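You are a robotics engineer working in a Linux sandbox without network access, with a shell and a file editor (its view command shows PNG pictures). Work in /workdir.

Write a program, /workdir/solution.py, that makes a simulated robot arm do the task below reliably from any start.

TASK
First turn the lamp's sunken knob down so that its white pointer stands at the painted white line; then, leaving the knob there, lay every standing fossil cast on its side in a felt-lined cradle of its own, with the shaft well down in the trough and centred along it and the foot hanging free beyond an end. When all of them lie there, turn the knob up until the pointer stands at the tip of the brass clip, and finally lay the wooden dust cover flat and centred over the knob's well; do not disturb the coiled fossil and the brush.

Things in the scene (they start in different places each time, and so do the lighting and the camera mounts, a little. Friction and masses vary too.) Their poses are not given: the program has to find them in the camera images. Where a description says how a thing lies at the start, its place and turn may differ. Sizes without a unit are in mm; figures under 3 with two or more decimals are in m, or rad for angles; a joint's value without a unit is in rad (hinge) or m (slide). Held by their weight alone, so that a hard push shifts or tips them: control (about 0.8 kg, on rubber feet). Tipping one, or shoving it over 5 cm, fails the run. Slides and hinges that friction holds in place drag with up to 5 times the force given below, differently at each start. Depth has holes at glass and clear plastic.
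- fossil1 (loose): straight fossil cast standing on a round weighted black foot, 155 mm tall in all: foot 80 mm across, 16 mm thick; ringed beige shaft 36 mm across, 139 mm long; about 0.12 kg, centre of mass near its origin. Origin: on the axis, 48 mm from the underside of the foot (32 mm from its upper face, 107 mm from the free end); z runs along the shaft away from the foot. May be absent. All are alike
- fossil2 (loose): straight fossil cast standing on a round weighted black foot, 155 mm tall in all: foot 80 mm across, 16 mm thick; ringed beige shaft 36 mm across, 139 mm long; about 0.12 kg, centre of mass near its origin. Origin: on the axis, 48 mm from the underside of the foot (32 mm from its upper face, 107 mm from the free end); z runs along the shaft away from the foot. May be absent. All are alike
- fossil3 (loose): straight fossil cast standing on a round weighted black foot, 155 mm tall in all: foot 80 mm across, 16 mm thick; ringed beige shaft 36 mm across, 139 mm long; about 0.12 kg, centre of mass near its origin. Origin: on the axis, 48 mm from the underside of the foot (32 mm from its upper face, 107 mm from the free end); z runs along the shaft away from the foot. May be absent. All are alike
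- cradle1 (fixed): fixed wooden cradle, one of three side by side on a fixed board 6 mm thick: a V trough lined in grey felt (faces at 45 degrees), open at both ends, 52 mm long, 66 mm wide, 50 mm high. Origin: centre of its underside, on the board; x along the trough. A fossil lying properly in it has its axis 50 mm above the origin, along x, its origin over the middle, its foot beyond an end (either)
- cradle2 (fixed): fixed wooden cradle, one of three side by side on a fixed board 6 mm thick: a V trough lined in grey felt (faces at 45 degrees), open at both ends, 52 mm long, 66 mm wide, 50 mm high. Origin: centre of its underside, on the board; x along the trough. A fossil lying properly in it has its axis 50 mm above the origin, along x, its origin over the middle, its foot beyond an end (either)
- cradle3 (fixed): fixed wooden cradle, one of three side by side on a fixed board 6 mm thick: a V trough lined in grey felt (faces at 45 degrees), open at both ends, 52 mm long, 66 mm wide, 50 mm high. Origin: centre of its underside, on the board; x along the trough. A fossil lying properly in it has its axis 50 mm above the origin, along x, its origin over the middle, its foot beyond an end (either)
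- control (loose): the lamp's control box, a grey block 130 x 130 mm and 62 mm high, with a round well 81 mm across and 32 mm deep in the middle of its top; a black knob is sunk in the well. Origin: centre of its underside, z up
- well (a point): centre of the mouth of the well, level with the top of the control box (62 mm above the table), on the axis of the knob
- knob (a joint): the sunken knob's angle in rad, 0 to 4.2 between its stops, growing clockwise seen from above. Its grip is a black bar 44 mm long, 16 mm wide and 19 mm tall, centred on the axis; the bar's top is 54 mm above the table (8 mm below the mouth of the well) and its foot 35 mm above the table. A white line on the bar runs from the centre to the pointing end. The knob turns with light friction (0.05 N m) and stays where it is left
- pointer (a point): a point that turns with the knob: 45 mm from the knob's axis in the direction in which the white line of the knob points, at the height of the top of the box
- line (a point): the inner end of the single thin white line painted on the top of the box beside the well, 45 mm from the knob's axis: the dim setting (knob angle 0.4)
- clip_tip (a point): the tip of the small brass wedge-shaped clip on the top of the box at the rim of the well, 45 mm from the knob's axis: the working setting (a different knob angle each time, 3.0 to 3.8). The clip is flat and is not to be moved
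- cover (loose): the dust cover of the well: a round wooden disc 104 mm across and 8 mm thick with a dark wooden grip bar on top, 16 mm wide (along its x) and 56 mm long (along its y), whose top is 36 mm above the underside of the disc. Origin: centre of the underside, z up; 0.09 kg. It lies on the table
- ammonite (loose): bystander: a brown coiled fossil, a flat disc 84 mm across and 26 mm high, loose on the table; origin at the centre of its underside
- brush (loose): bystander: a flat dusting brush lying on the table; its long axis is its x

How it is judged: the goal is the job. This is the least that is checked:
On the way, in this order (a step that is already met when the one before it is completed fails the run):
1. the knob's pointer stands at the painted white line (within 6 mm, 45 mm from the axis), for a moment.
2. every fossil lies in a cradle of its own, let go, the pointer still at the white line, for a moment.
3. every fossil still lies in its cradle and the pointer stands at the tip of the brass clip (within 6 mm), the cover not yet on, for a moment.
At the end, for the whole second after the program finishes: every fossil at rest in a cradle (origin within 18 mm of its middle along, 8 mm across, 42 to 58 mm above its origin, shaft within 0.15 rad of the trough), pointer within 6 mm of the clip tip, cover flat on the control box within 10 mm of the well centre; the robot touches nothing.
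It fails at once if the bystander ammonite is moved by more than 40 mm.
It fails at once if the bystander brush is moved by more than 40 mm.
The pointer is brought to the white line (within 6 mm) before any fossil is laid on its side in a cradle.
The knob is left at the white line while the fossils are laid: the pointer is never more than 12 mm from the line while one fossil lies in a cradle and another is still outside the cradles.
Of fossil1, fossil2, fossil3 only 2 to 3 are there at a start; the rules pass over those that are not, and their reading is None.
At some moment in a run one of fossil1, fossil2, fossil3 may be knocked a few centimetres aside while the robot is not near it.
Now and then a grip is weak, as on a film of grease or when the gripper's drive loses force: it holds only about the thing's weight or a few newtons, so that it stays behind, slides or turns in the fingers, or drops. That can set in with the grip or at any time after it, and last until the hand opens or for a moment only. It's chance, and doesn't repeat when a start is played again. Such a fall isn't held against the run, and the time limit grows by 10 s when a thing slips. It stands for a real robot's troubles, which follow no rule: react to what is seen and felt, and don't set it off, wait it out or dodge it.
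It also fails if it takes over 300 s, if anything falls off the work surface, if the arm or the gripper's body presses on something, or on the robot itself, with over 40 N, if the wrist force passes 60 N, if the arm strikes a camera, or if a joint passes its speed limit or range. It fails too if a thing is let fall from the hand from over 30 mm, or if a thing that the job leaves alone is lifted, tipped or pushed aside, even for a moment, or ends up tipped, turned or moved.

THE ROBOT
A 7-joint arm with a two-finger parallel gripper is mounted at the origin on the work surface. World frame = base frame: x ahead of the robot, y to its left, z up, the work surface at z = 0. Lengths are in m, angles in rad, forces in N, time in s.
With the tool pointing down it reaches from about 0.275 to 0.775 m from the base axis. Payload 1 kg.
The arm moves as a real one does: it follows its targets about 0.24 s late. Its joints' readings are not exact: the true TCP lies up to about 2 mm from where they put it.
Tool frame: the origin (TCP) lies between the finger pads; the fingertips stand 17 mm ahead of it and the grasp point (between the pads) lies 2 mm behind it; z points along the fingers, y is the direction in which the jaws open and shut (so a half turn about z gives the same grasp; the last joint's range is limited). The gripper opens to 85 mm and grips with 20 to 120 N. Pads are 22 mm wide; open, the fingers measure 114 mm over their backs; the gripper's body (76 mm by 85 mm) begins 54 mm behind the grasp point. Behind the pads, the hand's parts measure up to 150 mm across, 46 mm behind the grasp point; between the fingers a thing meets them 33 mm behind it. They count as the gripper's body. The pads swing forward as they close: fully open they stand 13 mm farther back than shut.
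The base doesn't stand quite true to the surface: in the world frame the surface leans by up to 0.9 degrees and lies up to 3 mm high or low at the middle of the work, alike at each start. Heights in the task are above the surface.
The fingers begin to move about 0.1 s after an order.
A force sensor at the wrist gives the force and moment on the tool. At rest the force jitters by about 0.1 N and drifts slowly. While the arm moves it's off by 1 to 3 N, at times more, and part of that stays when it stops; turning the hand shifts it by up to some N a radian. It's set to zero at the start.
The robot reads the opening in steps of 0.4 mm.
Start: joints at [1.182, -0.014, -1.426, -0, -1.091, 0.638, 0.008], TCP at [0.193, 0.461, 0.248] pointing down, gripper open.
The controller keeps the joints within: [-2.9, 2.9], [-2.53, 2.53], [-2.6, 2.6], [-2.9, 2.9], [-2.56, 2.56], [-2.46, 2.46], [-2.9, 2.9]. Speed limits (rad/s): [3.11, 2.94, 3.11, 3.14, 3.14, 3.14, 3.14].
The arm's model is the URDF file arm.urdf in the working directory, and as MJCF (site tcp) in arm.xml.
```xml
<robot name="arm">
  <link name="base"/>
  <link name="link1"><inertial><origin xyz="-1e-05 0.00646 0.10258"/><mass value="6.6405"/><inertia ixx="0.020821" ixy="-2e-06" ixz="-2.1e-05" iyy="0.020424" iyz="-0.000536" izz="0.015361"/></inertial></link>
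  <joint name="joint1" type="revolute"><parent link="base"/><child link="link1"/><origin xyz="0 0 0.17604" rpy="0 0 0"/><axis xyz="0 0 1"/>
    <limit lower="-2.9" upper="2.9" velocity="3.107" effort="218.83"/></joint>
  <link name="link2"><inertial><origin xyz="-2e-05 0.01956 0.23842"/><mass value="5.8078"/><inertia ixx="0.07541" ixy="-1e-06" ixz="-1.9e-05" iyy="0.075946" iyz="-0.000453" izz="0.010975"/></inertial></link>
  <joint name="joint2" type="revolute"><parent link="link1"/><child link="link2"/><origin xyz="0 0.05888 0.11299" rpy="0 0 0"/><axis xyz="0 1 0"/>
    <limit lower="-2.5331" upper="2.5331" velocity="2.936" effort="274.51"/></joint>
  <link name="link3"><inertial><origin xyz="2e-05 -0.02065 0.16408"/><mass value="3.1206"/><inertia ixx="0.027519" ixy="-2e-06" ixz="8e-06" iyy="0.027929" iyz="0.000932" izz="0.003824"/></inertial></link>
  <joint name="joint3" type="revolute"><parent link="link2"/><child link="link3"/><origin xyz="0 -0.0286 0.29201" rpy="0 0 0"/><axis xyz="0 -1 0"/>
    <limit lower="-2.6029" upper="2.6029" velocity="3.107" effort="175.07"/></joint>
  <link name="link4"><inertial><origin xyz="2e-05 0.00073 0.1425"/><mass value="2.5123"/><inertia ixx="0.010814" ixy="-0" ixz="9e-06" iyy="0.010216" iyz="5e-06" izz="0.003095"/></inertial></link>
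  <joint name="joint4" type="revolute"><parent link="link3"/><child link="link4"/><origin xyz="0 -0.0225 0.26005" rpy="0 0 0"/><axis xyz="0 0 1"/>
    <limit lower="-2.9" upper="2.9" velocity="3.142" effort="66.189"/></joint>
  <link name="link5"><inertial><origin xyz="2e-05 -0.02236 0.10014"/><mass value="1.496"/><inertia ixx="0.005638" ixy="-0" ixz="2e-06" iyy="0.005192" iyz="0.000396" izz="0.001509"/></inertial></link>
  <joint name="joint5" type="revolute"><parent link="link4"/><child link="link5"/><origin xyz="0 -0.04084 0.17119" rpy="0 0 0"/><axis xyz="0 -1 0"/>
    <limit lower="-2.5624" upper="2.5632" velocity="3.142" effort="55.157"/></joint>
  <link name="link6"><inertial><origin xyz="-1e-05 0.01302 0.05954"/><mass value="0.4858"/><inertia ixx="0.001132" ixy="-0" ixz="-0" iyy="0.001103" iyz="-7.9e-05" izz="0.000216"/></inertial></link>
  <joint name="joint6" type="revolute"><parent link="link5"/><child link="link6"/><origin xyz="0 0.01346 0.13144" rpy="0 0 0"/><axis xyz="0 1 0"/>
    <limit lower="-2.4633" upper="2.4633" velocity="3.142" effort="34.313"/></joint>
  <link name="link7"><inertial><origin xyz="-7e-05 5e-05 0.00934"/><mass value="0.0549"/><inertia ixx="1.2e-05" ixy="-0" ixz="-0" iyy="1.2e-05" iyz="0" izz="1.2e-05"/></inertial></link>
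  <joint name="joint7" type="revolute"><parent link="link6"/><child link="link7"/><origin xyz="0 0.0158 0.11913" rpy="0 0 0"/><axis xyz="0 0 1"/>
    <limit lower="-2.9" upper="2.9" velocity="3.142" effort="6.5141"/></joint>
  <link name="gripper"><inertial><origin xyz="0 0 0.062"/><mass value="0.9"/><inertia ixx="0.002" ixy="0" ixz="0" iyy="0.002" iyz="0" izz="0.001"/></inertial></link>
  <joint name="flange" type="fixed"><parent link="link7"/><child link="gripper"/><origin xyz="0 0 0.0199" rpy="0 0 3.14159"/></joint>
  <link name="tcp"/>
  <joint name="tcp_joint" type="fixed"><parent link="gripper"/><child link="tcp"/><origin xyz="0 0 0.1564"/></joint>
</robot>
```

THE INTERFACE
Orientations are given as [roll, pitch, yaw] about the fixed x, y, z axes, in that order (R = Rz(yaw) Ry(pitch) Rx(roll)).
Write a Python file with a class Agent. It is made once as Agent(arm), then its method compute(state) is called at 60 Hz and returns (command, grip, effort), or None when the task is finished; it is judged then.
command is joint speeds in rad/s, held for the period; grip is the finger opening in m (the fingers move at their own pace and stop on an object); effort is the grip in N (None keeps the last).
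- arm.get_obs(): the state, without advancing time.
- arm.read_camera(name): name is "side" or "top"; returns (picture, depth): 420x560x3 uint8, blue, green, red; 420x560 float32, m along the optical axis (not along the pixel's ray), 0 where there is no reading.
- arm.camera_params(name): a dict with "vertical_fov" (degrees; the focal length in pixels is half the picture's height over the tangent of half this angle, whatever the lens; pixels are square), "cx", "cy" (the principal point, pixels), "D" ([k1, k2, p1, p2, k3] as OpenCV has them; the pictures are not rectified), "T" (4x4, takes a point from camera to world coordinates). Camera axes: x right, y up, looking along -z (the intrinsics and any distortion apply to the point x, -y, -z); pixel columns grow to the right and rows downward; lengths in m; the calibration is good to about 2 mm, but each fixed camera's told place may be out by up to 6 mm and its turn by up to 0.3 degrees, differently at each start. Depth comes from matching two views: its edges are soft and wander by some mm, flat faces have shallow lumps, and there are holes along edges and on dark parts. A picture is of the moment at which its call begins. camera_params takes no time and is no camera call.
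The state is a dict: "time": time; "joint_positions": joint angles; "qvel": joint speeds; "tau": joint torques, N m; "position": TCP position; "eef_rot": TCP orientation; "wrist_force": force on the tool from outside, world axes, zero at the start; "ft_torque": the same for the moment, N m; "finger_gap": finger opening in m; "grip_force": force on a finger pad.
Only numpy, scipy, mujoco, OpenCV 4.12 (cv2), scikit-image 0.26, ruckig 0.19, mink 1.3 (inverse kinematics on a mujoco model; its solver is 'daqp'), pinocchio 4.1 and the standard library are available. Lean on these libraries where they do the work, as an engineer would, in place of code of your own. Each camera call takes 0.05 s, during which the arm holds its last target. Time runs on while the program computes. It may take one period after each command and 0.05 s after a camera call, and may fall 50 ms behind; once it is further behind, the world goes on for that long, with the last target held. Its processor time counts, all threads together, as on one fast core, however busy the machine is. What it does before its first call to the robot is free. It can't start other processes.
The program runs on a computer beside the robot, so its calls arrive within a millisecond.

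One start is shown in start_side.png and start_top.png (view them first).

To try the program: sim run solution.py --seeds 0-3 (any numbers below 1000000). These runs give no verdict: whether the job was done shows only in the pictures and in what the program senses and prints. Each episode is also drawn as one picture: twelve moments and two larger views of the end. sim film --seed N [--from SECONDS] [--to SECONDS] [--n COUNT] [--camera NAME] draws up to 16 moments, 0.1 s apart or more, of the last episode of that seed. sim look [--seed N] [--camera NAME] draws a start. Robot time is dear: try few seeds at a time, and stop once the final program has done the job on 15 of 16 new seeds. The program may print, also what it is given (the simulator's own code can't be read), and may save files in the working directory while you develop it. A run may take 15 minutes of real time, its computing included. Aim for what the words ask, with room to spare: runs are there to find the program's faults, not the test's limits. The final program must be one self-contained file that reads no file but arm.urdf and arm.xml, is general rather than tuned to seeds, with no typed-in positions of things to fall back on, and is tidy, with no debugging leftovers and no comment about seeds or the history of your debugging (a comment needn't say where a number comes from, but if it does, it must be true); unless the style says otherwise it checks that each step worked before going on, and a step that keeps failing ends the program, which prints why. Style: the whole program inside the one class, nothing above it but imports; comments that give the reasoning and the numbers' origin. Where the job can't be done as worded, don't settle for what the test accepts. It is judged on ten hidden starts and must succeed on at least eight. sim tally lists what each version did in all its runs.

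View /workdir/start_side.png

View /workdir/start_top.png

```bash
cd /workdir; ls -la; cat arm.xml; sim --help; sim run --help; nproc; free -g
```

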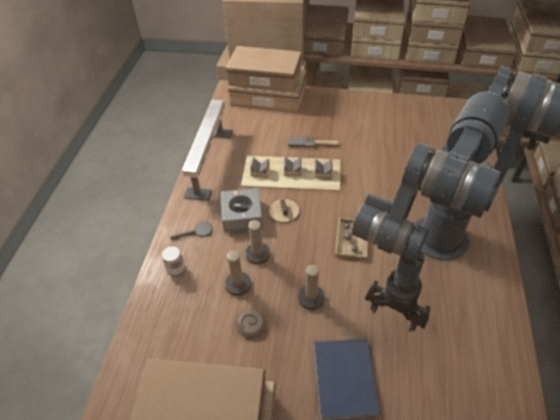

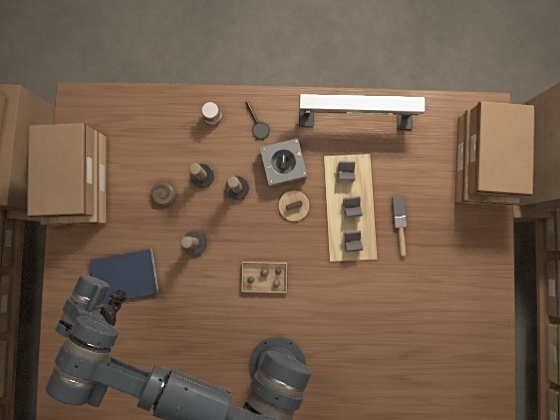

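```text
total 600
drwxr-xr-x  3 agent agent   4096 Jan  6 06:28 .
drwxr-xr-x 23 root  root    4096 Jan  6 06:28 ..
-rw-r--r--  1 agent agent   3490 Jan  1  1970 arm.urdf
-rw-r--r--  1 agent agent   2422 Jan  1  1970 arm.xml
drwxr-xr-x  2 agent agent   4096 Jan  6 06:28 pics
-rw-r--r--  1 agent agent 289745 Jan  1  1970 start_side.png
-rw-r--r--  1 agent agent 299312 Jan  1  1970 start_top.png
<mujoco model="arm">
  <compiler angle="radian" eulerseq="XYZ"/>
  <worldbody>
    <body name="link1" pos="0 0 0.17604" euler="0 0 0">
      <joint name="joint1" axis="0 0 1" range="-2.9 2.9" armature="6.94"/>
      <inertial pos="-1e-05 0.00646 0.10258" mass="6.6405" fullinertia="0.020821 0.020424 0.015361 -2e-06 -2.1e-05 -0.000536"/>
      <body name="link2" pos="0 0.05888 0.11299" euler="0 0 0">
        <joint name="joint2" axis="0 1 0" range="-2.5331 2.5331" armature="11.4"/>
        <inertial pos="-2e-05 0.01956 0.23842" mass="5.8078" fullinertia="0.07541 0.075946 0.010975 -1e-06 -1.9e-05 -0.000453"/>
        <body name="link3" pos="0 -0.0286 0.29201" euler="0 0 0">
          <joint name="joint3" axis="0 -1 0" range="-2.6029 2.6029" armature="6.5"/>
          <inertial pos="2e-05 -0.02065 0.16408" mass="3.1206" fullinertia="0.027519 0.027929 0.003824 -2e-06 8e-06 0.000932"/>
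          <body name="link4" pos="0 -0.0225 0.26005" euler="0 0 0">
            <joint name="joint4" axis="0 0 1" range="-2.9 2.9" armature="0.845"/>
            <inertial pos="2e-05 0.00073 0.1425" mass="2.5123" fullinertia="0.010814 0.010216 0.003095 -0 9e-06 5e-06"/>
            <body name="link5" pos="0 -0.04084 0.17119" euler="0 0 0">
              <joint name="joint5" axis="0 -1 0" range="-2.5624 2.5632" armature="0.418"/>
              <inertial pos="2e-05 -0.02236 0.10014" mass="1.496" fullinertia="0.005638 0.005192 0.001509 -0 2e-06 0.000396"/>
              <body name="link6" pos="0 0.01346 0.13144" euler="0 0 0">
                <joint name="joint6" axis="0 1 0" range="-2.4633 2.4633" armature="0.24"/>
                <inertial pos="-1e-05 0.01302 0.05954" mass="0.4858" fullinertia="0.001132 0.001103 0.000216 -0 -0 -7.9e-05"/>
                <body name="link7" pos="0 0.0158 0.11913" euler="0 0 0">
                  <joint name="joint7" axis="0 0 1" range="-2.9 2.9" armature="0.0121"/>
                  <inertial pos="-7e-05 5e-05 0.00934" mass="0.0549" fullinertia="1.2e-05 1.2e-05 1.2e-05 -0 -0 0"/>
                  <body name="gripper" pos="0 0 0.0199" euler="0 0 3.14159">
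                    <inertial pos="0 0 0.062" mass="0.9" diaginertia="0.002 0.002 0.001"/>
                    <site name="tcp" pos="0 0 0.1564"/>
                  </body>
                </body>
              </body>
            </body>
          </body>
        </body>
      </body>
    </body>
  </worldbody>
</mujoco>usage: sim [-h] {run,look,film,tally} ...

positional arguments:
  {run,look,film,tally}

options:
  -h, --help            show this help message and exit
usage: sim run [-h] [--seeds SEEDS] [--film] program

positional arguments:
  program

options:
  -h, --help     show this help message and exit
  --seeds SEEDS
  --film
4
               total        used        free      shared  buff/cache   available
Mem:               7           0           6           0           0           7
Swap:              0           0           0
```

```bash
cd /workdir; mkdir -p data; sim look --help; sim film --help; cat > cap.py <<'E'
import numpy as np, pickle, time, os, glob
class Agent:
    def __init__(s, arm):
        s.arm=arm
        d={'obs':arm.get_obs()}
        for c in ('top','side'):
            d[c]=[arm.read_camera(c) for _ in range(6)]
            d[c+'_p']=arm.camera_params(c)
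        n=len(glob.glob('/workdir/data/cap*.pkl'))
        pickle.dump(d,open('/workdir/data/cap%d.pkl'%n,'wb'))
        print(n,d['obs'],d['top_p'],d['side_p'])
    def compute(s,st): return None
E
time sim run cap.py --seeds 0-1; ls data pics
```

```text
usage: sim look [-h] [--seed SEED] [--camera CAMERA]

options:
  -h, --help       show this help message and exit
  --seed SEED
  --camera CAMERA
usage: sim film [-h] [--seed SEED] [--from START] [--to STOP] [--n N]
                [--camera CAMERA]

options:
  -h, --help       show this help message and exit
  --seed SEED
  --from START
  --to STOP
  --n N
  --camera CAMERA
seed 0: ran (1.9 s)
  peaks (forces smoothed over 0.04 s; joint_speed as a share of its limit): {'wrist_N': 0.02, 'joint_speed': 0.0}
  printed:
    0 {'time': 0.0, 'joint_positions': array([ 1.18159004e+00, -1.37536426e-02, -1.42674974e+00,  6.04185277e-05,
           -1.09149343e+00,  6.38366016e-01,  7.62387693e-03]), 'qvel': array([-2.21888557e-03, -1.12863383e-03, -1.93039715e-03,  4.69468183e-05,
            5.60503378e-04,  2.90898482e-03,  1.40347955e-04]), 'tau': array([-1.85920759e-01, -2.83623518e+01,  2.89507848e+01, -1.06688934e+00,
            1.94579797e+00,  1.06346324e-02,  1.81197727e-02]), 'position': array([0.19309962, 0.46087901, 0.24769522]), 'eef_rot': array([-3.14154262e+00,  1.26331057e-03,  1.17397572e+00]), 'wrist_force': array([0., 0., 0.]), 'ft_torque': array([-0.002831  , -0.0018312 , -0.00425827]), 'grip_force': 0.0, 'finger_gap': 0.085306} {'vertical_fov': 46.93255052763089, 'cx': 282.52722716699515, 'cy': 204.1974854064094, 'D': array([-0.04739656,  0.        ,  0.        ,  0.        ,  0.        ]), 'T': array([[-7.34120591e-03,  9.96231643e-01, -8.64211776e-02,
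             3.93326919e-01],
           [-9.99972574e-01, -7.22917451e-03,  1.60923720e-03,
            -3.85992988e-03],
           [ 9.78419249e-04,  8.64306211e-02,  9.96257392e-01,
             1.60323355e+00],
           [ 0.00000000e+00,  0.00000000e+00,  0.00000000e+00,
             1.00000000e+00]])} {'vertical_fov': 47.54332659709955, 'cx': 287.36493650542445, 'cy': 208.87514065670723, 'D': array([-0.07746554,  0.        ,  0.        ,  0.        ,  0.        ]), 'T': array([[-0.98464766,  0.14297177, -0.1001402 ,  0.3687145 ],
           [-0.1734027 , -0.73540504,  0.65506559,  1.02157086],
           [ 0.02001228,  0.66237338,  0.74890654,  1.23713837],
           [ 0.        ,  0.        ,  0.        ,  1.        ]])}
seed 1: ran (1.9 s)
  peaks (forces smoothed over 0.04 s; joint_speed as a share of its limit): {'wrist_N': 0.02, 'joint_speed': 0.0}
  printed:
    1 {'time': 0.0, 'joint_positions': array([ 1.18160537e+00, -1.37395912e-02, -1.42677112e+00,  4.51567960e-05,
           -1.09148910e+00,  6.38406571e-01,  7.59357134e-03]), 'qvel': array([-0.00190774, -0.00033842,  0.00212916,  0.0018877 ,  0.0008276 ,
            0.00129387,  0.00074995]), 'tau': array([-1.83278678e-01, -2.83426922e+01,  2.89602359e+01, -1.04348680e+00,
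            1.96331048e+00,  1.81852911e-02,  1.78119564e-02]), 'position': array([0.19309149, 0.46086297, 0.24767795]), 'eef_rot': array([-3.14155819e+00,  1.33485027e-03,  1.17401895e+00]), 'wrist_force': array([0., 0., 0.]), 'ft_torque': array([ 0.00420211, -0.00961422,  0.00284447]), 'grip_force': 0.0, 'finger_gap': 0.085306} {'vertical_fov': 46.93255052763089, 'cx': 282.52722716699515, 'cy': 204.1974854064094, 'D': array([-0.04739656,  0.        ,  0.        ,  0.        ,  0.        ]), 'T': array([[-0.02012918,  0.99543615, -0.09328284,  0.37594616],
           [-0.99978987, -0.02040308, -0.00198338,  0.00671024],
           [-0.00387758,  0.09322331,  0.99563767,  1.62439764],
           [ 0.        ,  0.        ,  0.        ,  1.        ]])} {'vertical_fov': 47.54332659709955, 'cx': 287.36493650542445, 'cy': 208.87514065670723, 'D': array([-0.07746554,  0.        ,  0.        ,  0.        ,  0.        ]), 'T': array([[-0.9902962 ,  0.09883104, -0.09770296,  0.36836676],
           [-0.13872721, -0.74478662,  0.65272326,  1.03589815],
           [-0.00825854,  0.65994342,  0.75126991,  1.25156064],
           [ 0.        ,  0.        ,  0.        ,  1.        ]])}
2 run
data:
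cap0.pkl
cap1.pkl

pics:

real	0m5.546s
user	0m0.029s
sys	0m0.004s
```

```bash
cd /workdir; sim run cap.py --seeds 2-15 | grep seed; ls data pics; cat > v.py <<'E'
import pickle,numpy as np,cv2
ims=[]
D=[pickle.load(open(f'data/cap{i}.pkl','rb')) for i in range(16)]
for c,sl in (('top',np.s_[70:330,110:450]),('side',np.s_[100:360,110:450])):
    t=[np.mean([x[0] for x in d[c]],0).astype(np.uint8)[sl] for d in D]
    cv2.imwrite(f'm_{c}.png',np.vstack([np.hstack(t[i*4:i*4+4]) for i in range(4)]))
d=D[0]
print(np.std([x[0].astype(float) for x in d['top']],0).mean(), np.median(np.std([x[1] for x in d['top']],0)))
E
python3 v.py
```

View /workdir/m_top.png

View /workdir/m_side.png

```text
seed 2: ran (1.9 s)
seed 3: ran (1.9 s)
seed 4: ran (1.9 s)
seed 5: ran (1.9 s)
seed 6: ran (1.9 s)
seed 7: ran (1.9 s)
seed 8: ran (1.9 s)
seed 9: ran (1.9 s)
seed 10: ran (1.9 s)
seed 11: ran (1.9 s)
seed 12: ran (1.9 s)
seed 13: ran (1.9 s)
seed 14: ran (1.9 s)
seed 15: ran (1.9 s)
data:
cap0.pkl
cap1.pkl
cap10.pkl
cap11.pkl
cap12.pkl
cap13.pkl
cap14.pkl
cap15.pkl
cap2.pkl
cap3.pkl
cap4.pkl
cap5.pkl
cap6.pkl
cap7.pkl
cap8.pkl
cap9.pkl

pics:
1.33683200277071 0.004128121
```

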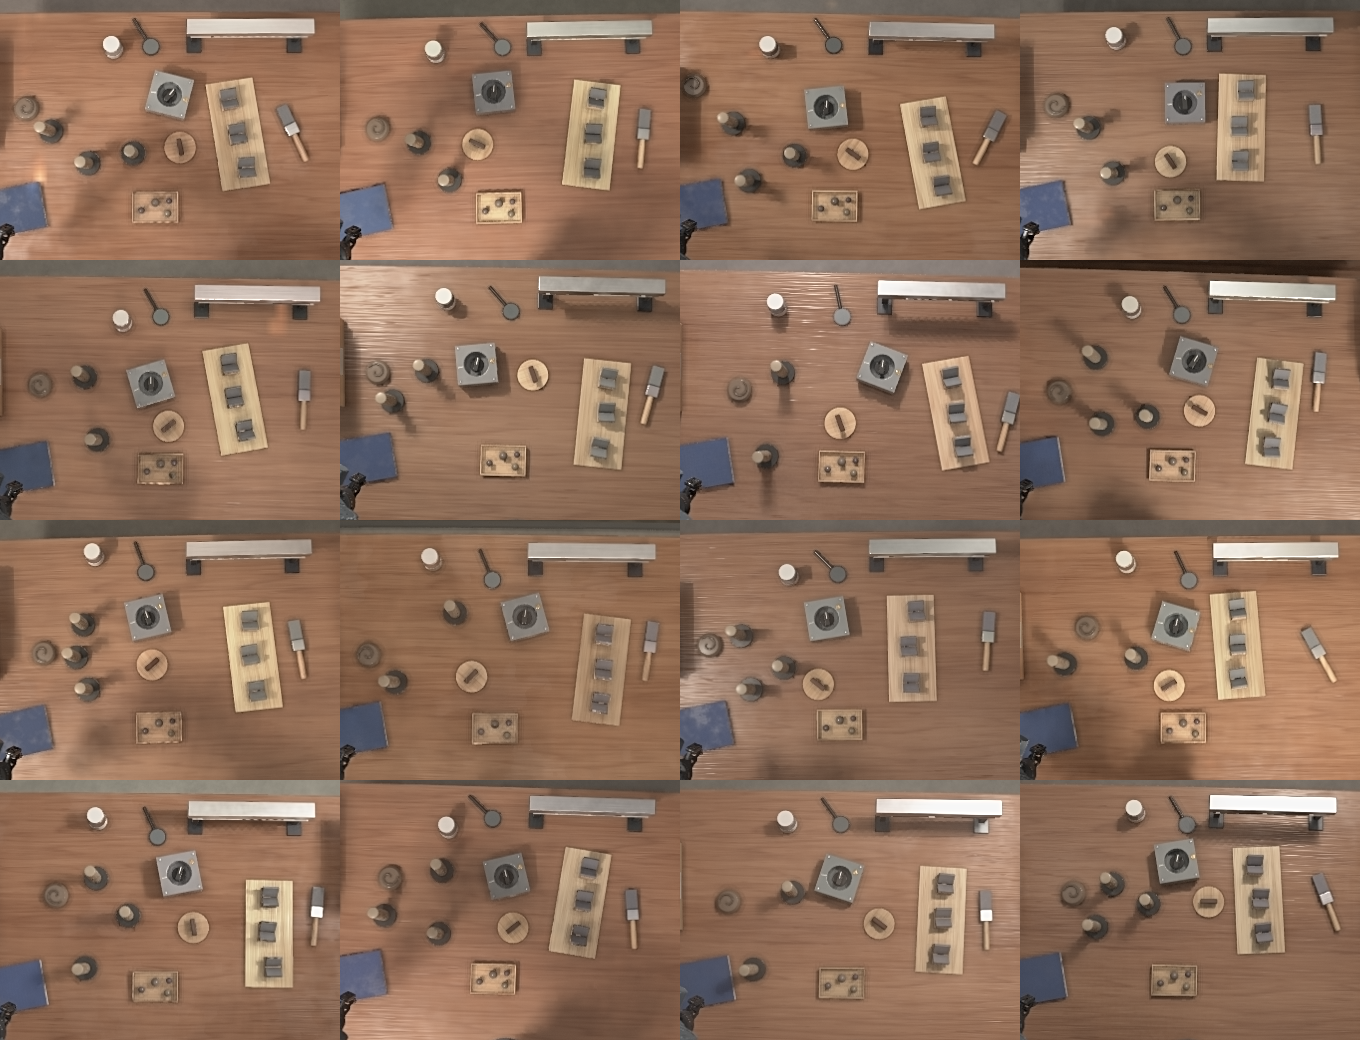

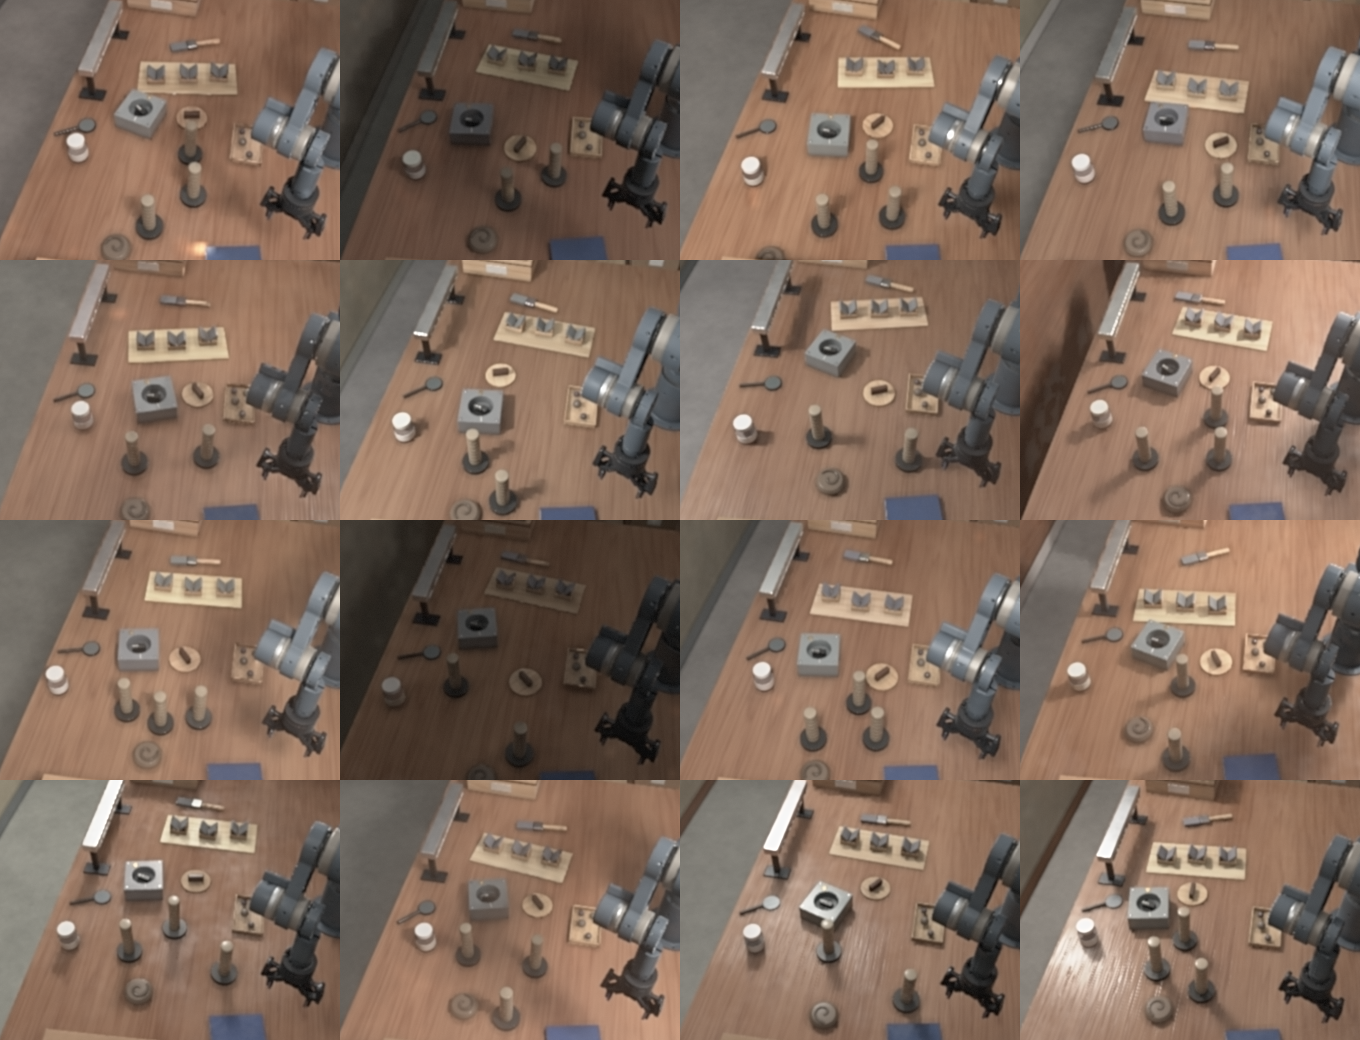

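```bash
cd /workdir; cat > lib.py <<'E'
import pickle,numpy as np,cv2
def load(i): return pickle.load(open(f'data/cap{i}.pkl','rb'))
def K(p):
    f=210/np.tan(np.radians(p['vertical_fov'])/2); return np.array([[f,0,p['cx']],[0,f,p['cy']],[0,0,1]])
def rays(p):
    u,v=np.meshgrid(np.arange(560.),np.arange(420.))
    n=cv2.undistortPoints(np.stack([u,v],-1).reshape(-1,1,2),K(p),p['D']).reshape(420,560,2)
    return np.stack([n[...,0],-n[...,1],-np.ones_like(u)],-1)@p['T'][:3,:3].T
def avg(d,c):
    im=np.mean([x[0] for x in d[c]],0); z=np.array([x[1] for x in d[c]]); n=(z>0).sum(0)
    return im,np.where(n>=2,z.sum(0)/np.maximum(n,1),np.nan)
def cloud(d,c):
    im,z=avg(d,c); p=d[c+'_p']; return im,rays(p)*z[...,None]+p['T'][:3,3]
def proj(p,P):
    c=(P-p['T'][:3,3])@p['T'][:3,:3]; x=c[...,0]/-c[...,2]; y=c[...,1]/c[...,2]; s=1+p['D'][0]*(x*x+y*y); k=K(p)
    return np.stack([k[0,0]*x*s+k[0,2],k[0,0]*y*s+k[1,2]],-1)
def plane(P):
    m=np.isfinite(P[...,2])&(P[...,0]>.2)&(P[...,0]<.8)&(abs(P[...,1])<.55)&(abs(P[...,2])<.03)
    Q=P[m]; A=np.c_[Q[:,0]-.5,Q[:,1],np.ones(len(Q))]; w=np.ones(len(Q),bool)
    for t in (.012,.008,.005,.004,.004):
        c=np.linalg.lstsq(A[w],Q[w,2],rcond=None)[0]; w=abs(A@c-Q[:,2])<t
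    return c,np.std((A@c-Q[:,2])[w])
E
cat > v.py <<'E'
from lib import *
for i in range(16):
    d=load(i); o=[]
    for c in ('top','side'):
        im,P=cloud(d,c); pl,s=plane(P); o+=[np.round(pl*1000,1),round(s*1000,1)]
    print(i,*o)
d=load(0); t=[]
for c,sl in (('top',np.s_[70:330,110:450]),('side',np.s_[100:360,110:450])):
    im,P=cloud(d,c); pl,s=plane(P); h=P[...,2]-(pl[0]*(P[...,0]-.5)+pl[1]*P[...,1]+pl[2])
    v=cv2.applyColorMap(np.clip((np.nan_to_num(h)+.015)/.18*255,0,255).astype(np.uint8),cv2.COLORMAP_TURBO); v[np.isnan(h)]=0
    t.append(np.hstack([cv2.resize(x[sl],None,fx=2.5,fy=2.5,interpolation=cv2.INTER_NEAREST) for x in (im.astype(np.uint8),v)]))
cv2.imwrite('a.png',np.vstack(t))
E
python3 v.py
```

View /workdir/a.png

```text
0 [-6.3  2.1  4.6] 2.0 [-11.2   0.9  -4.6] 2.0
1 [-8.2  5.1 -4.8] 2.1 [-10.3  -1.5  -4.3] 2.0
2 [-4.4  0.5  0.5] 2.1 [-4.1 -0.3 -4.9] 2.1
3 [-5.4  0.6  6.7] 2.1 [-7.4  1.8  6.3] 2.0
4 [-9.5  0.2 -4.8] 2.1 [-9.8  1.8 -2.6] 2.0
5 [-6.6 -3.5  2.9] 2.0 [-8.6 -7.1  5.5] 2.1
6 [-4.2 -0.9  0.9] 2.0 [-8.7 -0.4  0.7] 2.0
7 [-4.5 -0.2  4.6] 2.1 [-10.   -2.9   5.2] 2.0
8 [-5.1 -2.1 -5.6] 2.1 [-7.6  4.6 -1.8] 2.1
9 [-4.9 -4.9  0.8] 2.1 [-4.3 -2.5 -2. ] 2.0
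10 [-3.3  0.4  7.7] 2.1 [-11.9  -0.3   1.4] 2.0
11 [-8.5 -0.2 -0.6] 2.1 [-5.6  0.8  9.2] 2.0
12 [-5.   2.8 -7.3] 2.1 [-7.7 -2.1 -5.5] 2.0
13 [-5.5  3.5 -3.2] 2.1 [-7.8  3.3 -8. ] 2.0
14 [-8.   1.   5.2] 2.0 [-8.6 -0.7 -4.3] 2.1
15 [-6.1 -0.5 -6.9] 2.1 [-6.1 -3.7 -3.1] 2.1
```

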